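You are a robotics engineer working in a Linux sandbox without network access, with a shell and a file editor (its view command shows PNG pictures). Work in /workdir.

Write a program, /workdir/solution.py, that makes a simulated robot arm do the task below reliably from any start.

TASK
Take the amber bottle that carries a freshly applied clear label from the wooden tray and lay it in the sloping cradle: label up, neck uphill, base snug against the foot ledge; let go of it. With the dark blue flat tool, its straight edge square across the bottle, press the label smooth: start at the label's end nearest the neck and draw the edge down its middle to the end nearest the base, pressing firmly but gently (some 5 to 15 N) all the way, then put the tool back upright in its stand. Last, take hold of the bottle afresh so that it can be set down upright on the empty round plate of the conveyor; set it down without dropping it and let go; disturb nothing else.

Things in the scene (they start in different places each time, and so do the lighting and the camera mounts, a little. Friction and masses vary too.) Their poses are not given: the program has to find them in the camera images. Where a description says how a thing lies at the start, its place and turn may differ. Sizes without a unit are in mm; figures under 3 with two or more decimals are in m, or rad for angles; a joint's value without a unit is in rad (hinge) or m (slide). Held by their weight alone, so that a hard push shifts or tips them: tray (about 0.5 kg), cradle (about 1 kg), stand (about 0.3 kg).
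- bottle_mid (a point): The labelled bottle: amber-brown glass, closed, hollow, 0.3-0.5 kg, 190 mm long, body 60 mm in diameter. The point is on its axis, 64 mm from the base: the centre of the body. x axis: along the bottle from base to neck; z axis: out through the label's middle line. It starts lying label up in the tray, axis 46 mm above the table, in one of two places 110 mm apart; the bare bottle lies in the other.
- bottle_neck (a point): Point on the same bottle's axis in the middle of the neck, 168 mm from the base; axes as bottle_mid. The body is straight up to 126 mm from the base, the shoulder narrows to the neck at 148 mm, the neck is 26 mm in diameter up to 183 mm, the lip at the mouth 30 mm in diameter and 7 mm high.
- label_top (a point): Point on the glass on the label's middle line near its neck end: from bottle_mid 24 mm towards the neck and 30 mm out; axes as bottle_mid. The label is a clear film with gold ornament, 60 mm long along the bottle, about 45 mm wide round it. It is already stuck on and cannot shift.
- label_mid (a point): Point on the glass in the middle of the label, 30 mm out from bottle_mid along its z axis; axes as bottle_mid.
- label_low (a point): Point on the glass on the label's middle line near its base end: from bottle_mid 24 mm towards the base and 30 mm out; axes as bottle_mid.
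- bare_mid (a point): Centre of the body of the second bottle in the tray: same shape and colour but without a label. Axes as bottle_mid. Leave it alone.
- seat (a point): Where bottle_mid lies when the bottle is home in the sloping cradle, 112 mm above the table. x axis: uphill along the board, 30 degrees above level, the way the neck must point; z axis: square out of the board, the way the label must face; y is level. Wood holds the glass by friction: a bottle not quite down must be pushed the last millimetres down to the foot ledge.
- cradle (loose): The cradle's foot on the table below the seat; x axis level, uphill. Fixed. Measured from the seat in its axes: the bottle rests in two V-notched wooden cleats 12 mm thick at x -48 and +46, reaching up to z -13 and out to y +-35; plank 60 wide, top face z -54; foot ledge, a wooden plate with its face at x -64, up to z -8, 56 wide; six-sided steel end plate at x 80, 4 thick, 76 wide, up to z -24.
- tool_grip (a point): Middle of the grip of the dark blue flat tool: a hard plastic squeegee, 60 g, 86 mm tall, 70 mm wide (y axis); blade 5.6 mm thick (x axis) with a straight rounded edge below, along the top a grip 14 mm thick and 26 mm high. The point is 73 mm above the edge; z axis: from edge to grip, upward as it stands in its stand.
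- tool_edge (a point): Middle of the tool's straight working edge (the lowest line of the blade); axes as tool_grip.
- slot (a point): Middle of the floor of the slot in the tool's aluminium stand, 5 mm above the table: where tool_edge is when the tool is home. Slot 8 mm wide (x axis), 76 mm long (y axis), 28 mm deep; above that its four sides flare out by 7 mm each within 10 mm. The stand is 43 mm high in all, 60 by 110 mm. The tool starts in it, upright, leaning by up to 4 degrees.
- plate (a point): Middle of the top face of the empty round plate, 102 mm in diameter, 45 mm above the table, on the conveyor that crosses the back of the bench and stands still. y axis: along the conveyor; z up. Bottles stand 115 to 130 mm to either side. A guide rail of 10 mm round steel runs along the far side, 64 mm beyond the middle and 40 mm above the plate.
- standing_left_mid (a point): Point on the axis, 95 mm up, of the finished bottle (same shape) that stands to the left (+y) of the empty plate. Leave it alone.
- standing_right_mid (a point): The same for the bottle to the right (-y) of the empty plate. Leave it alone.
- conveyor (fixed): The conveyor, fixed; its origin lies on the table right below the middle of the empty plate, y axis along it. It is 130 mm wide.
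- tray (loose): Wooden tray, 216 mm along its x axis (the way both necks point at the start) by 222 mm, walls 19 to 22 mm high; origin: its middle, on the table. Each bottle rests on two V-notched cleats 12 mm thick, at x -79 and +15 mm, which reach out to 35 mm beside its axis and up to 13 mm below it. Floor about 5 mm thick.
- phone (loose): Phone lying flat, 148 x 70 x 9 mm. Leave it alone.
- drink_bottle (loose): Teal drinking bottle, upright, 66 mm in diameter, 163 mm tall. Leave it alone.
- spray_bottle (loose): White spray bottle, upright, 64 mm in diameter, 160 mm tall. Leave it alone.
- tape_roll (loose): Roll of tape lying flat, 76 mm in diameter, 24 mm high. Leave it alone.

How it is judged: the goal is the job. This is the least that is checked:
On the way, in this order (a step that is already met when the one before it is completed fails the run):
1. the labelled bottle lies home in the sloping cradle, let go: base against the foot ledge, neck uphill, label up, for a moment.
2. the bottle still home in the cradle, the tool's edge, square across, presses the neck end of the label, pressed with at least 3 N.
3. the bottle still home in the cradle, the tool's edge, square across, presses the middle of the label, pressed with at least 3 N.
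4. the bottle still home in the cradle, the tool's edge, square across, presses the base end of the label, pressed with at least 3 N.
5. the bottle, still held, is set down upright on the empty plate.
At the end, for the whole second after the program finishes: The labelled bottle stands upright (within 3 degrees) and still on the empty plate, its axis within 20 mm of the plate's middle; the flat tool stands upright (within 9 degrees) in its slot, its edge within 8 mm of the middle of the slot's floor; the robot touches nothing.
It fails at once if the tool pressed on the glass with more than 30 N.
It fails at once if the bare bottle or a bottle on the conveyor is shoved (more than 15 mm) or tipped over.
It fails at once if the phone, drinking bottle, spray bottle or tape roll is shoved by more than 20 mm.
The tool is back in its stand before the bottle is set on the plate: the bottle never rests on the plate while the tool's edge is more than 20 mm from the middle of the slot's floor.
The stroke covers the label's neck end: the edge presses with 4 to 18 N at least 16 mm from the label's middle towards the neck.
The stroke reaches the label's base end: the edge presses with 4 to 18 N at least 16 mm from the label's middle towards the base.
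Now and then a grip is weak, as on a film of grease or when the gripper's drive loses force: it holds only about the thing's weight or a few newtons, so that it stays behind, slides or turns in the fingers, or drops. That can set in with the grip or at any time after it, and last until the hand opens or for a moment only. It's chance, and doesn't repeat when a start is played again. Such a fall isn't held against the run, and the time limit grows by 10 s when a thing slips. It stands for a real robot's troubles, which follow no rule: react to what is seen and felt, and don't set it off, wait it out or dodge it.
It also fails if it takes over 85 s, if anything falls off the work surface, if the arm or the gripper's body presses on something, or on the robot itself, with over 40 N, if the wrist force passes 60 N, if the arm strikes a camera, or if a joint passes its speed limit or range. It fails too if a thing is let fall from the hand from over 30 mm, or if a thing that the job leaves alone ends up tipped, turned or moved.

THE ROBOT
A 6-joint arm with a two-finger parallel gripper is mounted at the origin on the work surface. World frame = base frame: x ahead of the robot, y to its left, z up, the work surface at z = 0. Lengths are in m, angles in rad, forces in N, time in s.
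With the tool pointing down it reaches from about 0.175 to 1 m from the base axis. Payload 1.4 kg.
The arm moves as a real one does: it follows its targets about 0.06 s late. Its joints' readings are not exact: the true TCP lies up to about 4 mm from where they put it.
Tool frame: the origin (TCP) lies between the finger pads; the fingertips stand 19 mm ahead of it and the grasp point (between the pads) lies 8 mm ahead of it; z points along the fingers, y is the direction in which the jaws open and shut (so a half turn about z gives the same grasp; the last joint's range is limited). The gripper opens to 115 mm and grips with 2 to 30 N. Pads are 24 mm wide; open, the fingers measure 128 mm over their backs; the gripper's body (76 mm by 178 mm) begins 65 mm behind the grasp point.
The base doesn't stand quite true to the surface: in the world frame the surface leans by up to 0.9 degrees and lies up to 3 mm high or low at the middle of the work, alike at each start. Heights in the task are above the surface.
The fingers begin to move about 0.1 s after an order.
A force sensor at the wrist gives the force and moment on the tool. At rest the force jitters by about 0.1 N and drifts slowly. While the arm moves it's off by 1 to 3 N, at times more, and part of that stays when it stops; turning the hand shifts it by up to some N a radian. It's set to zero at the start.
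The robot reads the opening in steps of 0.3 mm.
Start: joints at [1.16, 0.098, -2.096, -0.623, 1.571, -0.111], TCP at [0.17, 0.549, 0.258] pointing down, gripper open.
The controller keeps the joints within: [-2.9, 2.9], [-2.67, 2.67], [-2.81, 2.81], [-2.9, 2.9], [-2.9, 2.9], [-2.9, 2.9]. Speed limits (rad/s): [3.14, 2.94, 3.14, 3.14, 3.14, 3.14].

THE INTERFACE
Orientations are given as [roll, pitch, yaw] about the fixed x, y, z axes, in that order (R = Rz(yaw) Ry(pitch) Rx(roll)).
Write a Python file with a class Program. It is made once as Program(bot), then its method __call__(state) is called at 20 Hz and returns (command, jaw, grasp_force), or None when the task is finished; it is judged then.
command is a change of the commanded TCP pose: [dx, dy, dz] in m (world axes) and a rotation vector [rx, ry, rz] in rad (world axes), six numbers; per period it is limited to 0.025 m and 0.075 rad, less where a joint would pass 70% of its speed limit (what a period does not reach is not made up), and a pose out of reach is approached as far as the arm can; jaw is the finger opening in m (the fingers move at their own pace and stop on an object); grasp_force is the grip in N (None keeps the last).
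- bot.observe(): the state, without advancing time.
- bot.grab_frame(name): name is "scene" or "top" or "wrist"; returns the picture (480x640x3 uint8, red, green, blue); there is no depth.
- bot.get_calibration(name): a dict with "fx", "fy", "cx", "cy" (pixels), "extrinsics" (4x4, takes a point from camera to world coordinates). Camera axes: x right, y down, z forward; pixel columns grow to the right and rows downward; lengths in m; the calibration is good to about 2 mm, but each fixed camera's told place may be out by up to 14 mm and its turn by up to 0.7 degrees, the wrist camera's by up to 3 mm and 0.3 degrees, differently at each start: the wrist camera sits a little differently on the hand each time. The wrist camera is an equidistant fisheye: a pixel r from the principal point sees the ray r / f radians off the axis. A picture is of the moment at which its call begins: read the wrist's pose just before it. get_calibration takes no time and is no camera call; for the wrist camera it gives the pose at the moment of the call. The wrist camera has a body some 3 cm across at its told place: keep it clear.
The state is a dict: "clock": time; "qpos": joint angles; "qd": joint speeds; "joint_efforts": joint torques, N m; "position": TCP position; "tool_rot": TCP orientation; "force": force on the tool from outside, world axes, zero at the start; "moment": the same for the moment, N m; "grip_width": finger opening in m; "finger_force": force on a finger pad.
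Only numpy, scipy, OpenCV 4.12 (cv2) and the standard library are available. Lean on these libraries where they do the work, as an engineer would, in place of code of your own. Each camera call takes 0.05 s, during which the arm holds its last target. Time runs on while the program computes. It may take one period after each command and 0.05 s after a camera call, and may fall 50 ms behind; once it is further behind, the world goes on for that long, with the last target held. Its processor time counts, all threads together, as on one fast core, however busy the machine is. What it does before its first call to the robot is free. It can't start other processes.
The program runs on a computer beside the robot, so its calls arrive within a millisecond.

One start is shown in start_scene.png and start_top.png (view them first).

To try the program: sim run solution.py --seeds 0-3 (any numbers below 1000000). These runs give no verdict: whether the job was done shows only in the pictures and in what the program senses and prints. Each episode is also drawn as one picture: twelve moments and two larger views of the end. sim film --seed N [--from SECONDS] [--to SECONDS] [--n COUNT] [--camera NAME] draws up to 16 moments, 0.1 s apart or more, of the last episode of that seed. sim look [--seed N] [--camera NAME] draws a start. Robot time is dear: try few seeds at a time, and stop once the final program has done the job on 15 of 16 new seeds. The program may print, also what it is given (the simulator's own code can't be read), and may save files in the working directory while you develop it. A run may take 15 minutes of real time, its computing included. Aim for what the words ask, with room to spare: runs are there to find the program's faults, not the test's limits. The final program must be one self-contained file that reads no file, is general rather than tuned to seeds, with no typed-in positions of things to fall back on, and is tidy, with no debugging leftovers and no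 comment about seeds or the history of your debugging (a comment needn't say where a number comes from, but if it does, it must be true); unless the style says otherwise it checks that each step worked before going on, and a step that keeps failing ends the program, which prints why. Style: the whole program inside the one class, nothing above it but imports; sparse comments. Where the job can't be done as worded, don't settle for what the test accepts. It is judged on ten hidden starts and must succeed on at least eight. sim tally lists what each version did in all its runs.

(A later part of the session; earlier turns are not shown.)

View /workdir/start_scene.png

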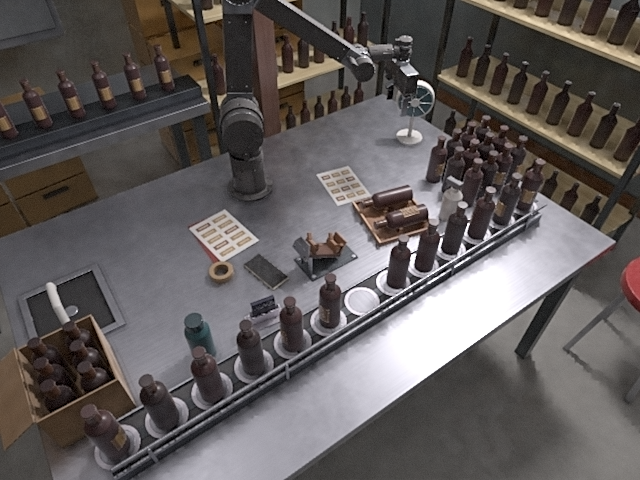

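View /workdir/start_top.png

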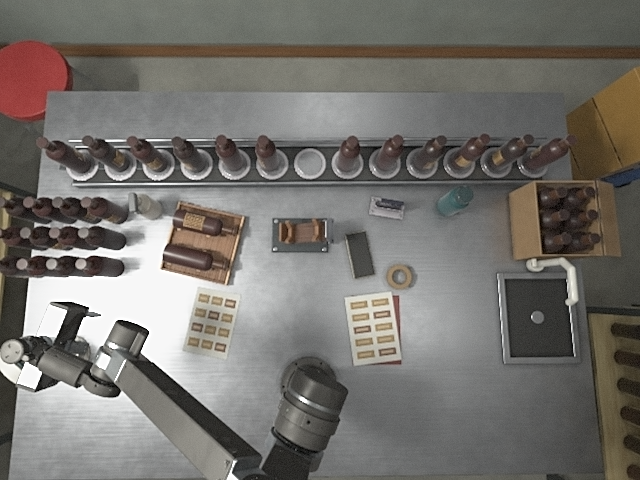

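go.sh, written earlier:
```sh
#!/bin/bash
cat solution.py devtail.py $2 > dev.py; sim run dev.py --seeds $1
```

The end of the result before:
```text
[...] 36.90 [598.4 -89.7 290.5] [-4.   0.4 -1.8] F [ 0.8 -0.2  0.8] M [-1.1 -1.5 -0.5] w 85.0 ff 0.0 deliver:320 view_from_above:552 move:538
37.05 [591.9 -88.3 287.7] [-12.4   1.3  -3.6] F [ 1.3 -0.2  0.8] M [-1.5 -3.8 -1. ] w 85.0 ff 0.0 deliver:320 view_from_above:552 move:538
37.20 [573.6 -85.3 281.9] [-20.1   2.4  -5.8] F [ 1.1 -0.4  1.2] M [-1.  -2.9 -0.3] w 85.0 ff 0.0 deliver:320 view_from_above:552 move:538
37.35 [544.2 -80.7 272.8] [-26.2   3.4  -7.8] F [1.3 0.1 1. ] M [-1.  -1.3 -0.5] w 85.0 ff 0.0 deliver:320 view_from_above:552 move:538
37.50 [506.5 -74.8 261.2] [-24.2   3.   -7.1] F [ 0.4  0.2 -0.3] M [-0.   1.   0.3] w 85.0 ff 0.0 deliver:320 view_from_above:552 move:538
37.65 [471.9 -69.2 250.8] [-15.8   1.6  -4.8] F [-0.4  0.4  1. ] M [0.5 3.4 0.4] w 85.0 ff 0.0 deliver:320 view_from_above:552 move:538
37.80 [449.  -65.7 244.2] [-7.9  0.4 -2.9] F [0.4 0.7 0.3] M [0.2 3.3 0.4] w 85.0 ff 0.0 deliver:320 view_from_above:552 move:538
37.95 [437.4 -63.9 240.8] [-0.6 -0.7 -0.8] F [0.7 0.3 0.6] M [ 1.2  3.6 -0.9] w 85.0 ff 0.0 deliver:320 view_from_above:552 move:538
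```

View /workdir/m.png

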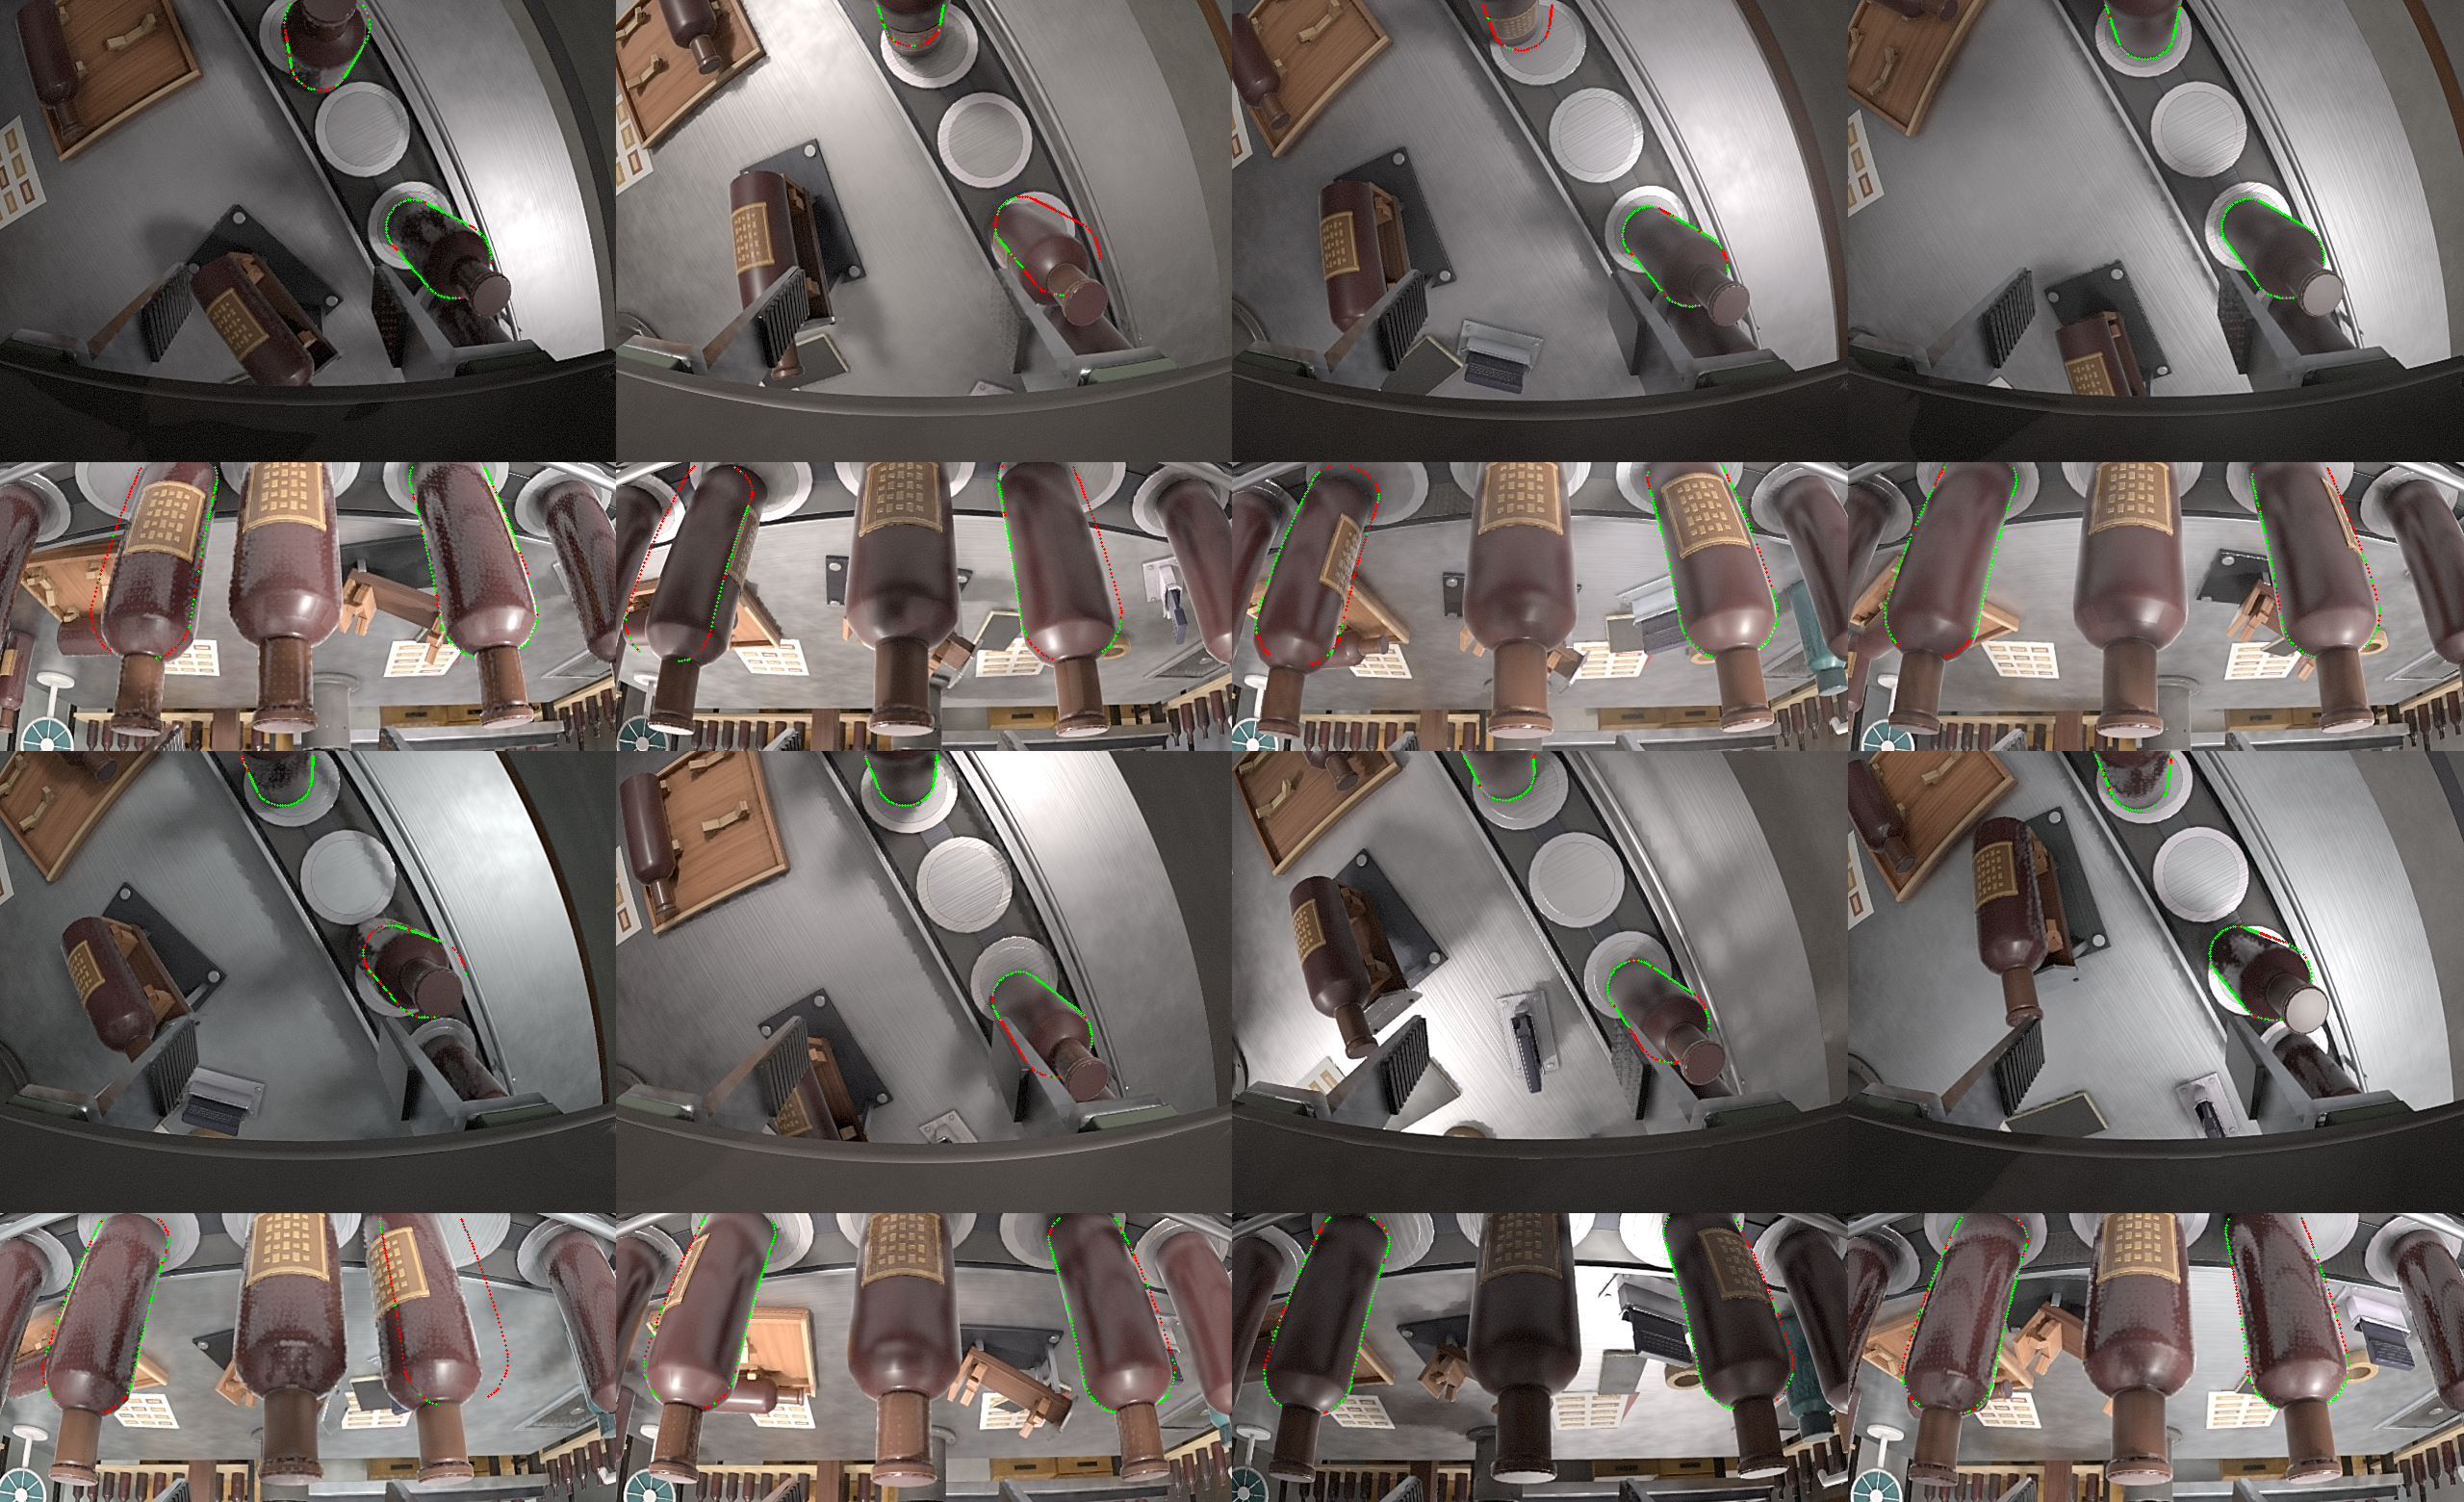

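```bash
cd /workdir && cat -n solution.py | sed -n 1,480p
```

```bash
cd /workdir && cat -n solution.py | sed -n 480,1000p; cat devtail.py go.sh
```

```text
     1	import cv2
     2	import numpy as np
     3	from collections import Counter
     4	from itertools import product
     5	from types import SimpleNamespace
     6	from scipy.optimize import least_squares
     7	from scipy.spatial.transform import Rotation
     8	
     9	
    10	class Program:
    11	    """Lays the labelled bottle in the cradle, smooths its label and stands it on the conveyor.
    12	
    13	    The job is a generator that yields one command per period. Poses are 4x4 matrices."""
    14	
    15	    PERIOD = 0.05
    16	    SLOPE = np.pi / 6
    17	    GRIP = 30.0
    18	    PRESS = 9.0
    19	    BALANCE = 0.016
    20	    TRIES = 4
    21	
    22	    class Trouble(Exception):
    23	        """A step went wrong and may be tried again."""
    24	
    25	    def __init__(self, bot):
    26	        self.bot = bot
    27	        self.build_models()
    28	        self.state = bot.observe()
    29	        self.target = self.hand
    30	        self.jaw = 0.09
    31	        self.held_width = None
    32	        self.camera_error = 0.0
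    33	        self.seat = self.slot = None
    34	        self.in_tray = self.stowed = True
    35	        self.loaded = self.smoothed = self.delivered = False
    36	        self.job = self.run()
    37	
    38	    def __call__(self, state):
    39	        self.state = state
    40	        try:
    41	            return next(self.job), self.jaw, self.GRIP
    42	        except StopIteration:
    43	            print("Done.")
    44	        except self.Trouble as why:
    45	            print(f"Giving up: {why}")
    46	        return None
    47	
    48	    # ---- the job ----
    49	
    50	    def run(self):
    51	        self.survey()
    52	        failures = Counter()
    53	        while not self.delivered:
    54	            if self.seat is None:
    55	                step = self.inspect_cradle
    56	            elif not self.stowed:
    57	                step = self.recover_tool
    58	            elif not self.loaded:
    59	                step = self.load_cradle
    60	            else:
    61	                step = self.deliver if self.smoothed else self.smooth_label
    62	            try:
    63	                yield from step()
    64	            except self.Trouble as why:
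    65	                print(f"{self.state['clock']:.1f} s, {step.__name__}: {why}")
    66	                failures[step] += 1
    67	                yield from self.disengage()
    68	                if failures[step] >= self.TRIES:
    69	                    raise self.Trouble(f"{step.__name__} failed {self.TRIES} times, last because {why}")
    70	
    71	    def require(self, condition, complaint):
    72	        if not condition:
    73	            raise self.Trouble(complaint)
    74	
    75	    def survey(self):
    76	        """Rough places from the overhead camera."""
    77	        top = self.look("top")
    78	
    79	        def find(name, height, tests, angles, avoid=(), middle=0.44, reach=(0.17, 0.46), least=0.35):
    80	            score, T = self.search(top, self.pose(middle, 0, height), reach, 0.005, tests, angles, avoid)
    81	            self.require(score > least, f"cannot see the {name}")
    82	            return T
    83	
    84	        self.bottle = find("labelled bottle", 0.07, self.LABEL_TESTS + self.GLASS_TESTS, range(0, 360, 10))
    85	        self.bottle[2, 3] = 0.046
    86	        self.cradle = find("cradle", 0.075, self.CRADLE_TESTS, range(-180, 0, 10))
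    87	        self.plate = find("empty plate", 0.045, self.RIM_TESTS + self.GAP_TESTS, [0],
    88	                          middle=self.cradle[0, 3] + 0.27, reach=(0.16, 0.3))
    89	        taken = [(self.cradle, 0.11), (self.bottle, 0.2)]
    90	        self.tool = find("tool", 0.085, self.GRIP_TESTS, range(-90, 90, 10), taken, reach=(0.14, 0.46))
    91	        self.drink = find("drinking bottle", 0.09, self.TEAL_TESTS, [0], reach=(0.2, 0.65), least=0)
    92	
    93	    def inspect_cradle(self):
    94	        view = yield from self.view_from_above(self.cradle, self.heading(self.cradle) + np.pi, 0.22)
    95	        _, T = self.search(view, self.cradle, (0.045, 0.045), 0.002, self.CRADLE_TESTS, range(-15, 16, 3))
    96	        self.cradle = T
    97	        T, agree = self.fit([view], self.CRADLE, self.level(T, 0.112), (8, 8, 3, 0.1, 0.1, 4), 20)
    98	        self.require(agree > 0.6, "cannot make out the cradle")
    99	        self.cradle, self.seat = T, T @ self.pose(pitch=-self.SLOPE)
   100	
   101	    def refit_cradle(self, view, bottle):
   102	        model = self.hidden_by(self.CRADLE, self.cradle, self.BOTTLE, bottle)
   103	        T, agree = self.fit([view], model, self.cradle, (3, 3, 2.5, 0.1, 0.1, 1))
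   104	        if agree > 0.5:
   105	            self.cradle, self.seat = T, T @ self.pose(pitch=-self.SLOPE)
   106	
   107	    def inspect_tray(self):
   108	        view = yield from self.view_from_above(self.bottle, self.heading(self.bottle) + np.pi, 0.2)
   109	        plane = self.pose(z=0.02) @ self.bottle
   110	        _, T = self.search(view, plane, (0.05, 0.15), 0.003, self.LABEL_TESTS + self.GLASS_TESTS, range(-15, 16, 3))
   111	        self.bottle, agree = self.fit([view], self.BOTTLE, self.level(T, 0.046), (8, 8, 3, 8, 0.3, 4), 20)
   112	        _, T = self.search(view, T, (0.02, 0.13), 0.004, self.GLASS_TESTS, [0], [(self.bottle, 0.08)])
   113	        self.bare = self.level(T, 0.046)
   114	        self.require(agree > 0.6, "cannot make out the bottle in the tray")
   115	
   116	    def find_bottle(self):
   117	        """Looks where the bottle last was, then all over the bench."""
   118	        view = yield from self.view_from_above(self.bottle, self.nearest_yaw(self.bottle), 0.23)
   119	        for guess in (self.bottle, self.seat @ self.pose(roll=self.roll(self.bottle))):
   120	            T, agree = self.fit_bottle([view], [guess])
   121	            if agree > 0.75 and self.gap(T, self.bare) > 0.04:
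   122	                self.bottle = T
   123	                return
   124	        overview = yield from self.overview()
   125	        avoid = [(self.bare, 0.045)]
   126	        for _ in range(2):
   127	            _, T = self.search(overview, *self.bench(0.05), 0.005, self.GLASS_TESTS, range(0, 360, 10), avoid)
   128	            yaw = self.nearest_yaw(T)
   129	            views = []
   130	            for side in (-0.03, 0.03):
   131	                views.append((yield from self.view_from_above(T @ self.pose(y=side), yaw, 0.24)))
   132	            guesses = [self.seat]
   133	            for z in (0.03, 0.05, 0.09):
   134	                plane = self.level(T, z)
   135	                angles = np.add.outer([0, 180], range(-20, 21, 5)).ravel()
   136	                _, S = self.search(views[1], plane, (0.045, 0.045), 0.003, self.GLASS_TESTS, angles, avoid)
   137	                guesses += [S @ self.pose(pitch=p) for p in ([0] if z == 0.03 else [-0.3, 0, 0.3])]
   138	            S, agree = self.fit_bottle(views, guesses)
   139	            if agree > 0.55 and self.gap(S, self.bare) > 0.04:
   140	                self.bottle = S
   141	                return
   142	            avoid.append((T, 0.05))
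   143	        raise self.Trouble("cannot find the bottle")
   144	
   145	    def load_cradle(self):
   146	        if self.in_tray:
   147	            yield from self.inspect_tray()
   148	        else:
   149	            yield from self.find_bottle()
   150	        self.in_tray = False
   151	        lying = self.facing(self.bottle, (0, 0, 1))
   152	        roll = 0.0 if self.smoothed else self.roll(self.bottle)
   153	        options = [(lying @ self.pose(self.BALANCE + x, 0, z, r, p) @ self.pose(roll=np.pi, yaw=yaw),
   154	                    0.2 * abs(x) + 0.3 * z + 0.008 * abs(p) + 0.006 * abs(r - roll) + 0.002 * (yaw == 0))
   155	                   for x, z, r, p, yaw in product((0, -0.02, 0.02), (0, 0.008), np.radians(range(-45, 46, 15)),
   156	                                                  np.radians((0, -20, 20)), (np.pi, 0))]
   157	        grasp = self.choose(options, 0.08, self.obstacles("bare", "tool", "cradle"))
   158	        held = yield from self.take_bottle(grasp, lying[:3, 2])
   159	
   160	        def place(x, z):
   161	            turns = sorted(np.radians(range(-180, 180, 3)), key=abs)
   162	            square = self.facing(held, (0, 0, -1)) if self.smoothed else held
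   163	            poses = (self.seat @ self.pose(x, 0, z, r) @ np.linalg.inv(square) for r in turns)
   164	            return next((T for T in poses if self.workable(T) and abs(T[2, 1]) < 0.65), None)
   165	
   166	        self.require(place(0, 0) is not None, "the bottle lies badly in the fingers")
   167	        downhill = (np.linalg.inv(self.cradle) @ self.target)[0, 3] < -0.1
   168	        height = 0.15 if downhill else 0.25
   169	        hover = place(0.02, 0.025)
   170	        yield from self.move(self.raised(self.target, height), self.raised(place(0.03, 0.06), height), hover,
   171	                             speed=0.3, last=0.15)
   172	        held, view = self.check_bottle(held)
   173	        self.refit_cradle(view, self.hand @ held)
   174	        self.require(place(0, 0) is not None, "the bottle turned in the fingers")
   175	        yield from self.move(place(0.005, 0.006), speed=0.08)
   176	        yield from self.tare()
   177	        # The cradle slides easily: touch the ledge lightly, then keep the load upright.
   178	        axes = self.seat[:3, :3]
   179	        yield from self.feel(axes, (-0.006, 0, 0), (None, None, None), 1.0, 0.014)
   180	        yield from self.feel(axes, (0, 0, -0.008), (1.5, 0, None), 2.4, 0.014)
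   181	        for _ in range(8):
   182	            yield from self.comply(axes, (0, 0, 0), (2.5, 0, 3.5))
   183	        self.bottle = self.hand @ held
   184	        yield from self.release(0.085)
   185	        yield from self.verify_home()
   186	
   187	    def verify_home(self):
   188	        eye = self.seat @ self.pose(0.0, 0, 0.09) @ self.pose(y=-0.011, roll=np.pi, yaw=np.pi)
   189	        if self.target[0, 1] < 0:
   190	            eye = self.seat @ self.pose(-0.03, 0, 0.13) @ self.pose(y=0.011, roll=np.pi)
   191	        yield from self.move(self.target @ self.pose(z=-0.06), eye)
   192	        view = self.look()
   193	        self.bottle, agree = self.fit_bottle([view], [self.bottle])
   194	        self.require(agree > 0.5, "the bottle is not in the cradle")
   195	        self.refit_cradle(view, self.bottle)
   196	        miss = np.linalg.inv(self.seat) @ self.bottle
   197	        self.require(np.hypot(*miss[1:3, 0]) < 0.07 and abs(miss[1, 3]) < 0.004, "the bottle lies askew in the cradle")
   198	        self.require(self.smoothed or miss[0, 3] < 0.003, "the bottle is not down on the ledge")
   199	        self.require(self.smoothed or abs(self.roll(self.bottle)) < np.radians(9), "the label does not face up")
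   200	        self.loaded = True
   201	
   202	    def inspect_stand(self):
   203	        """Finds the tool and its stand; tells whether the one is in the other."""
   204	        rough = self.tool if self.slot is None else self.level(self.slot, 0.085)
   205	        view = yield from self.view_from_above(rough, self.nearest_yaw(rough @ self.pose(yaw=np.pi / 2)), 0.22)
   206	        reach = 0.045 if self.slot is None else 0.02
   207	        score, T = self.search(view, rough, (reach, reach), 0.002, self.GRIP_TESTS, range(-21, 22, 3))
   208	        starts = [self.level(T, 0.005) @ self.pose(yaw=a) for a in (0, -0.1, 0.1)]
   209	        starts = starts if self.slot is None else [self.slot] + starts
   210	        slot, agree = self.best_fit([view], self.STAND, starts, (4, 4, 3, 0.1, 0.1, 3), enough=0.75)
   211	        tool, _ = self.fit([view], self.TOOL, self.level(T, 0.078, self.heading(slot)), (4, 3, 2, 0.3, 0.3, 0.5))
   212	        if score > 0.55 and self.slot is None:
   213	            self.drink[:2, 3] += tool[:2, 3] - rough[:2, 3]
   214	            self.tool = tool
   215	        if agree > 0.4:
   216	            self.slot, self.tool = slot, tool
   217	        return score > 0.55 and agree > 0.4 and self.gap(tool, slot) < 0.011
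   218	
   219	    def smooth_label(self):
   220	        self.require((yield from self.inspect_stand()), "cannot make out the tool in its stand")
   221	        home = self.level(self.slot, 0.078)
   222	        home = home @ self.pose(y=np.clip((np.linalg.inv(home) @ self.tool)[1, 3], -0.003, 0.003))
   223	        options = []
   224	        for lean, side in product(np.radians((0, -8, 8, -16, 16, -24, 24)), (1, -1)):
   225	            T = home @ self.pose(z=0.005, roll=lean) @ self.pose(roll=np.pi, yaw=side * np.pi / 2)
   226	            options.append((T, 0.015 * abs(lean) + 0.0025 * abs(self.coordinates(T)[5] - self.coordinates(self.target)[5])))
   227	        grasp = self.choose(options, 0.036, self.obstacles("bottle"))
   228	        self.jaw = 0.036
   229	        yield from self.descend(grasp, self.pose(z=0.045) @ grasp)
   230	        yield from self.close(0.014)
   231	        self.stowed = False
   232	        held = np.linalg.inv(self.hand) @ self.level(self.hand @ np.linalg.inv(grasp) @ home, 0.078)
   233	        seen, _ = self.fit([self.look()], self.TOOL, self.hand @ held, (1.5, 5, 0.3, 0.1, 0.1, 0.3), 24)
   234	        self.tool_as_seen = np.linalg.inv(self.hand) @ seen
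   235	        self.require(self.state["finger_force"] > self.GRIP / 2, "the grip on the tool is weak")
   236	        complaint = yield from self.stroke(held)
   237	        self.smoothed = complaint is None
   238	        yield from self.stow_tool(held, slipped=not self.smoothed)
   239	        self.require(self.smoothed, complaint)
   240	
   241	    def stroke(self, held):
   242	        """Draws the edge down the label; returns what went wrong, if anything did."""
   243	        bottle = self.level(self.bottle, self.seat[2, 3], self.heading(self.seat)) @ self.pose(pitch=-self.SLOPE)
   244	        spin = min((0, np.pi), key=lambda a: abs(self.coordinates(bottle @ self.pose(yaw=a) @ np.linalg.inv(held))[5]))
   245	        at = lambda x, z: bottle @ self.pose(x, 0, 0.103 + z, yaw=spin) @ np.linalg.inv(held)
   246	        edge = lambda: (np.linalg.inv(bottle) @ self.hand @ held)[:3, 3] - (0, 0, 0.103)
   247	        yield from self.move(self.raised(self.target, 0.31), self.raised(at(0.029, 0.06), 0.31), at(0.029, 0.028))
   248	        tool = self.hand @ self.tool_as_seen
   249	        model = self.hidden_by(self.BOTTLE, self.bottle, self.TOOL, tool)
   250	        seen, agree = self.fit([self.look()], model, self.bottle, (4, 4, 2, 3, 0.3, 0.5))
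   251	        if agree < 0.3:
   252	            self.loaded = False
   253	            return "the bottle is no longer home"
   254	        # Label and tool are seen by the same camera, so its own error cancels.
   255	        axes = bottle[:3, :3]
   256	        bottle = bottle @ self.pose(axes[:, 0] @ (seen - bottle - tool + self.hand @ held)[:3, 3])
   257	        yield from self.tare()
   258	        while edge()[2] > -0.006:
   259	            velocity = (np.clip(2 * (0.029 - edge()[0]), -0.01, 0.01), 0, -0.025 if edge()[2] > 0.009 else -0.008)
   260	            if (yield from self.comply(axes, velocity, (None, None, None)))[2] > 1.8:
   261	                break
   262	        touch, pressing = edge()[2], False
   263	        complaint = None if -0.006 < touch < 0.008 else "the tool has slid in the fingers"
   264	        started = self.state["clock"]
   265	        while not complaint and edge()[0] > -0.026:
   266	            force = yield from self.comply(axes, (-0.022 if pressing else -0.003, 0, 0), (None, None, self.PRESS))
   267	            pressing |= force[2] > 0.8 * self.PRESS
   268	            late = self.state["clock"] - started > (6 if pressing else 1.3)
   269	            if late or edge()[2] < touch - 0.003 or (pressing and force[2] < 5):
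   270	                complaint = "the tool gave way under the pressure"
   271	        yield from self.move(at(edge()[0] - 0.002, max(touch, 0) + 0.03), speed=0.12, rest=False)
   272	        return complaint
   273	
   274	    def tool_turn(self):
   275	        """How far the tool has turned between the pads."""
   276	        grasped = self.hand @ self.tool_as_seen
   277	        starts = [grasped @ self.pose(roll=a) for a in np.radians((0, -8, 8, -16, 16, -24, 24, -32, 32))]
   278	        T, agree = self.best_fit([self.look()], self.BLADE, starts, (0.3, 0.7, 2.5, 4, 0.05, 0.05), 8, enough=1)
   279	        return self.roll(np.linalg.inv(grasped) @ T) if agree > 0.4 else 0.0
   280	
   281	    def stow_tool(self, held, slipped):
   282	        home = self.level(self.slot, 0.078)
   283	        at = lambda z, turn: home @ self.pose(z=z) @ np.linalg.inv(held @ self.pose(roll=turn))
   284	        height = lambda: (self.hand @ held)[2, 3] - 0.078
   285	        yield from self.move(self.raised(self.target, 0.31), self.raised(at(0, 0), 0.31), at(0.068, 0))
   286	        guess = self.tool_turn() if slipped else 0.0
   287	        for attempt, turn in enumerate((guess, None, guess - 0.25, guess + 0.25)):
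   288	            turn = self.tool_turn() if turn is None else turn
   289	            if turn:
   290	                yield from self.move(at(0.068, turn), speed=0.15)
   291	            yield from self.tare()
   292	            while height() > -0.007:
   293	                near = height() < 0.012
   294	                force = yield from self.comply(np.eye(3), (0, 0, -0.012 if near else -0.04), (0, 0, None))
   295	                if force[2] > (1.5 if near else 3):
   296	                    break
   297	            yield from self.step(self.pose(z=0.0015) @ self.target)
   298	            if height() < 0.024:
   299	                break
   300	            yield from self.move(self.raised(self.target, 0.151), speed=0.15)
   301	        yield from self.release(0.036) if height() < 0.024 else self.disengage()
   302	        yield from self.move(self.raised(self.target, 0.15), rest=False)
   303	        self.stowed = yield from self.inspect_stand()
   304	        self.require(self.stowed, "the tool is not in its stand")
   305	
   306	    def recover_tool(self):
   307	        self.stowed = yield from self.inspect_stand()
   308	        self.require(self.stowed, "the tool is not in its stand")
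   309	
   310	    def inspect_plate(self):
   311	        view = yield from self.view_from_above(self.pose(-0.06) @ self.plate, np.pi / 3, 0.29)
   312	        _, T = self.search(view, self.plate, (0.045, 0.045), 0.002, self.RIM_TESTS, [0])
   313	        T, agree = self.fit([view], self.PLATE, T, (8, 8, 2, 0.1, 0.1, 0.01), 20)
   314	        self.require(agree > 0.6, "cannot make out the plate")
   315	        self.plate = T
   316	
   317	    def deliver(self):
   318	        self.jaw = 0.085
   319	        yield from self.inspect_plate()
   320	        view = yield from self.view_from_above(self.bottle, self.heading(self.seat) + np.pi, 0.24)
   321	        self.loaded = False
   322	        self.bottle, agree = self.fit([view], self.BOTTLE, self.bottle, (4, 4, 2, 5, 0.3, 1))
   323	        self.require(agree > 0.5, "the bottle is not in the cradle")
   324	        # Gripped aslant, the bottle stands upright with the hand reaching back over the rail.
   325	        slant = self.pose(self.BALANCE, pitch=self.SLOPE) @ self.pose(roll=np.pi, yaw=np.pi)
   326	        grasp = self.facing(self.bottle, (0, 0, 1)) @ slant
   327	        held = yield from self.take_bottle(grasp, self.seat[:3, :3] @ (0.2, 0, 1))
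   328	        standing = self.level(self.plate, yaw=np.pi) @ self.pose(z=0.064, pitch=-np.pi / 2)
   329	        at = lambda z: self.pose(z=z) @ standing @ np.linalg.inv(self.facing(held, (0, 0, -1)))
   330	        try:
   331	            yield from self.move(self.raised(self.target, 0.24), self.pose(-0.12) @ at(0.13), at(0.13), speed=0.3)
   332	            held, _ = self.check_bottle(held)
   333	            yield from self.move(at(0.07), at(0.025), speed=0.2)
   334	            yield from self.set_down(held, standing)
   335	        except self.Trouble as why:
   336	            if self.gap(self.target, at(0)) > 0.05:
   337	                raise
   338	            print(f"{self.state['clock']:.1f} s, over the plate: {why}")
   339	            yield from self.disengage()
   340	            self.require((yield from self.verify_standing(standing, 0.04)), why)
   341	            grasp = self.facing(self.bottle, (1, 0, 0)) @ slant
   342	            yield from self.move(self.pose(0.015, 0, 0.02) @ grasp, speed=0.2)
   343	            held = yield from self.take_bottle(grasp, (0, 0, 1), approach=0)
   344	            yield from self.set_down(held, standing)
   345	        self.require((yield from self.verify_standing(standing, 0.015)), "the bottle does not stand on the plate")
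   346	        self.delivered = True
   347	
   348	    def set_down(self, held, standing):
   349	        held, _ = self.check_bottle(held)
   350	        yield from self.move(self.pose(z=0.007) @ standing @ np.linalg.inv(self.facing(held, (0, 0, -1))), speed=0.08)
   351	        yield from self.tare()
   352	        yield from self.feel(np.eye(3), (0, 0, -0.01), (None, None, None), 2.0, 0.016)
   353	        for _ in range(8):
   354	            yield from self.comply(np.eye(3), (0, 0, 0), (0, 0, 5))
   355	        self.bottle = self.hand @ held
   356	        yield from self.release(0.09)
   357	
   358	    def verify_standing(self, standing, tolerance):
   359	        eye = self.pose(0.02, 0, 0.13) @ standing @ self.pose(self.BALANCE, pitch=self.SLOPE) @ self.pose(roll=np.pi, yaw=np.pi)
   360	        yield from self.move(self.pose(0.015, 0, 0.01) @ self.target, eye, speed=0.25)
   361	        T, agree = self.fit_bottle([self.look()], [self.bottle, standing], (6, 6, 3, 10, 2, 2))
   362	        if agree > 0.5 and T[2, 0] > np.cos(0.07) and self.gap(T, standing) < tolerance:
   363	            self.bottle = T
   364	            return True
   365	        return False
   366	
   367	    # ---- grasping ----
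   368	
   369	    def take_bottle(self, grasp, lift, approach=0.06):
   370	        """Grips the bottle, lifts it a little and checks that it came along; returns its pose in the hand."""
   371	        self.jaw = 0.08
   372	        if approach:
   373	            yield from self.descend(grasp, grasp @ self.pose(z=-approach))
   374	        else:
   375	            yield from self.move(grasp, speed=0.1)
   376	        yield from self.close(0.06)
   377	        before = self.fit_held(self.look(), np.linalg.inv(self.hand) @ self.bottle, [np.eye(4)], (3, 2, 3, 6, 0.5, 0.3))
   378	        # The pads centre the bottle, so any sideways offset is the camera's error.
   379	        self.camera_error += before[1, 3]
   380	        before[1, 3] = 0.0
   381	        yield from self.move(self.pose(*np.multiply(lift, 0.012)) @ self.target, speed=0.08)
   382	        held, _ = self.check_bottle(before)
   383	        slip = np.linalg.inv(before) @ held
   384	        self.require(np.linalg.norm(slip[:3, 3]) < 0.006 and np.hypot(*slip[1:3, 0]) < 0.07
   385	                     and self.state["finger_force"] > self.GRIP / 2, "the grip on the bottle is weak")
   386	        return held
   387	
   388	    def check_bottle(self, held):
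   389	        """The bottle's pose in the hand, measured afresh if its label has moved in the picture."""
   390	        view = self.look()
   391	        square = self.hand @ self.facing(held, (0, 0, -1))
   392	        corners = self.project(view, self.apply(square, self.box((-32, 26), (-17, 17), (25,))))
   393	        (left, top), (right, bottom) = np.int32(np.clip([corners.min(0), corners.max(0)], 6, (630, 390)))
   394	        detail = lambda v: v.layers[..., 2] - cv2.GaussianBlur(v.layers[..., 2], (0, 0), 4)
   395	        if bottom - top > 30:
   396	            match = cv2.matchTemplate(detail(view)[top - 4:bottom + 4, left - 4:right + 4],
   397	                                      detail(self.held_view)[top:bottom, left:right], cv2.TM_CCOEFF_NORMED)
   398	            if match[3:6, 3:6].max() >= max(match.max(), 0.55):
   399	                self.bottle = self.hand @ held
   400	                return held, view
   401	        slips = [self.pose(x, pitch=p) for p, x in product((0, -0.22, 0.22), (0, -0.012, -0.025, -0.04))]
   402	        return self.fit_held(view, held, slips, (5, 1, 5, 6, 7, 0.3)), view
   403	
   404	    def fit_held(self, view, held, slips, spread):
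   405	        square = self.facing(held, (0, 0, -1))
   406	        turn = np.linalg.inv(square) @ held
   407	        model = dict(self.BOTTLE, label=self.apply(turn, self.BOTTLE["label"]))
   408	        T, agree = self.best_fit([view], model, [self.hand @ square @ S for S in slips], spread, 20, enough=0.8)
   409	        if len(slips) > 1:
   410	            T, agree = self.fit([view], model, T, spread)
   411	        self.require(agree > 0.3, "cannot see the bottle in the fingers")
   412	        self.bottle, self.held_view = T @ turn, view
   413	        return np.linalg.inv(self.hand) @ self.bottle
   414	
   415	    def descend(self, grasp, above):
   416	        """Turns the hand while it is still high, then comes down, the last part slowly."""
   417	        turn = np.abs(self.coordinates(grasp) - self.coordinates(self.target))[3:].max()
   418	        high = [self.raised(above, self.target[2, 3])] if turn > 0.15 else []
   419	        yield from self.move(*high, above, grasp, speed=0.3, last=0.12)
   420	
   421	    def close(self, width):
   422	        self.jaw = 0.0
   423	        widths = []
   424	        while len(widths) < 6 or (np.ptp(widths[-3:]) > 0.0004 and len(widths) < 40):
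   425	            yield from self.step(self.target)
   426	            widths.append(self.state["grip_width"])
   427	        self.require(abs(widths[-1] - width) < 0.004, f"the fingers closed to {1000 * widths[-1]:.0f} mm")
   428	        self.held_width = widths[-1]
   429	
   430	    def release(self, opening):
   431	        self.held_width, self.jaw = None, opening
   432	        for _ in range(30):
   433	            yield from self.step(self.target, limit=np.inf)
   434	            if self.state["grip_width"] > opening - 0.005:
   435	                break
   436	
   437	    def disengage(self):
   438	        """After trouble: puts down whatever is still between the fingers, opens them and rises."""
   439	        self.held_width = None
   440	        yield from self.settle(limit=np.inf)
   441	        self.target = self.hand
   442	        if self.jaw == 0:
   443	            width = np.inf
   444	            while width - self.state["grip_width"] > 0.0004:
   445	                width = self.state["grip_width"]
   446	                for _ in range(2):
   447	                    yield from self.step(self.target, limit=np.inf)
   448	            yield from self.tare(limit=np.inf)
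   449	            while self.state["grip_width"] > 0.003 and self.target[2, 3] > 0.03 and self.state["force"][2] < 4:
   450	                if (yield from self.comply(np.eye(3), (0, 0, -0.03), (None, None, None), limit=np.inf))[2] > 2:
   451	                    yield from self.step(self.pose(z=0.003) @ self.target, limit=np.inf)
   452	                    break
   453	            yield from self.release(np.clip(self.state["grip_width"] + 0.025, 0.036, 0.09))
   454	        yield from self.move(self.raised(self.target, 0.23 if self.target[2, 2] < -0.7 else 0.27), limit=np.inf)
   455	        self.jaw = 0.09
   456	
   457	    def obstacles(self, *names):
   458	        """Balls (x, y, z, radius) that cover the tall things and the named ones."""
   459	        balls = lambda T, rows: np.c_[self.apply(T, np.array(rows)[:, :3] / 1000), np.array(rows)[:, 3] / 1000]
   460	        bottle = [(x, 0, 0, 31) for x in range(-40, 61, 20)] + [(x, 0, 0, 17) for x in (90, 105, 118)]
   461	        things = [balls(self.level(self.drink, 0), [(0, 0, z, 38) for z in (30, 65, 100)] + [(0, 0, 140, 30)]),
   462	                  balls(self.plate, [(0, y, z, r) for y in range(-800, 800, 25)
   463	                                     for z, r in ((0, 62), (60, 35), (105, 35), (172, 20))])]
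   464	        if "bottle" in names:
   465	            things.append(balls(self.bottle, bottle))
   466	        if "bare" in names:
   467	            things.append(balls(self.bare, bottle))
   468	        if "tool" in names:
   469	            things.append(balls(self.level(self.tool, 0), [(0, y, z, 18) for y in (-25, 0, 25) for z in (25, 50, 78)]))
   470	        if "cradle" in names:
   471	            things.append(balls(self.seat, [(x, y, z, 12) for x in (-66, -48, 46, 80) for y in (-24, 0, 24)
   472	                                            for z in (-24, -48)] + [(x, y, -64, 12) for x in (-20, 0, 20) for y in (-20, 20)]))
   473	        return np.vstack(things)
   474	
   475	    def choose(self, options, opening, obstacles):
   476	        """The cheapest of the (hand pose, cost) options, given the room that each leaves round the hand."""
   477	        finger = 500 * opening + 5
   478	        middles = np.array([(0, 0, -110), (64, 11, -131), (0, finger, -20), (0, -finger, -20)]) / 1000
   479	        halves = np.array([(38, 89, 53), (20, 20, 20), (12, 5, 39), (12, 5, 39)]) / 1000
   480	        tips = self.box((-12, 12), (-finger - 2, finger + 2), (19,))
```

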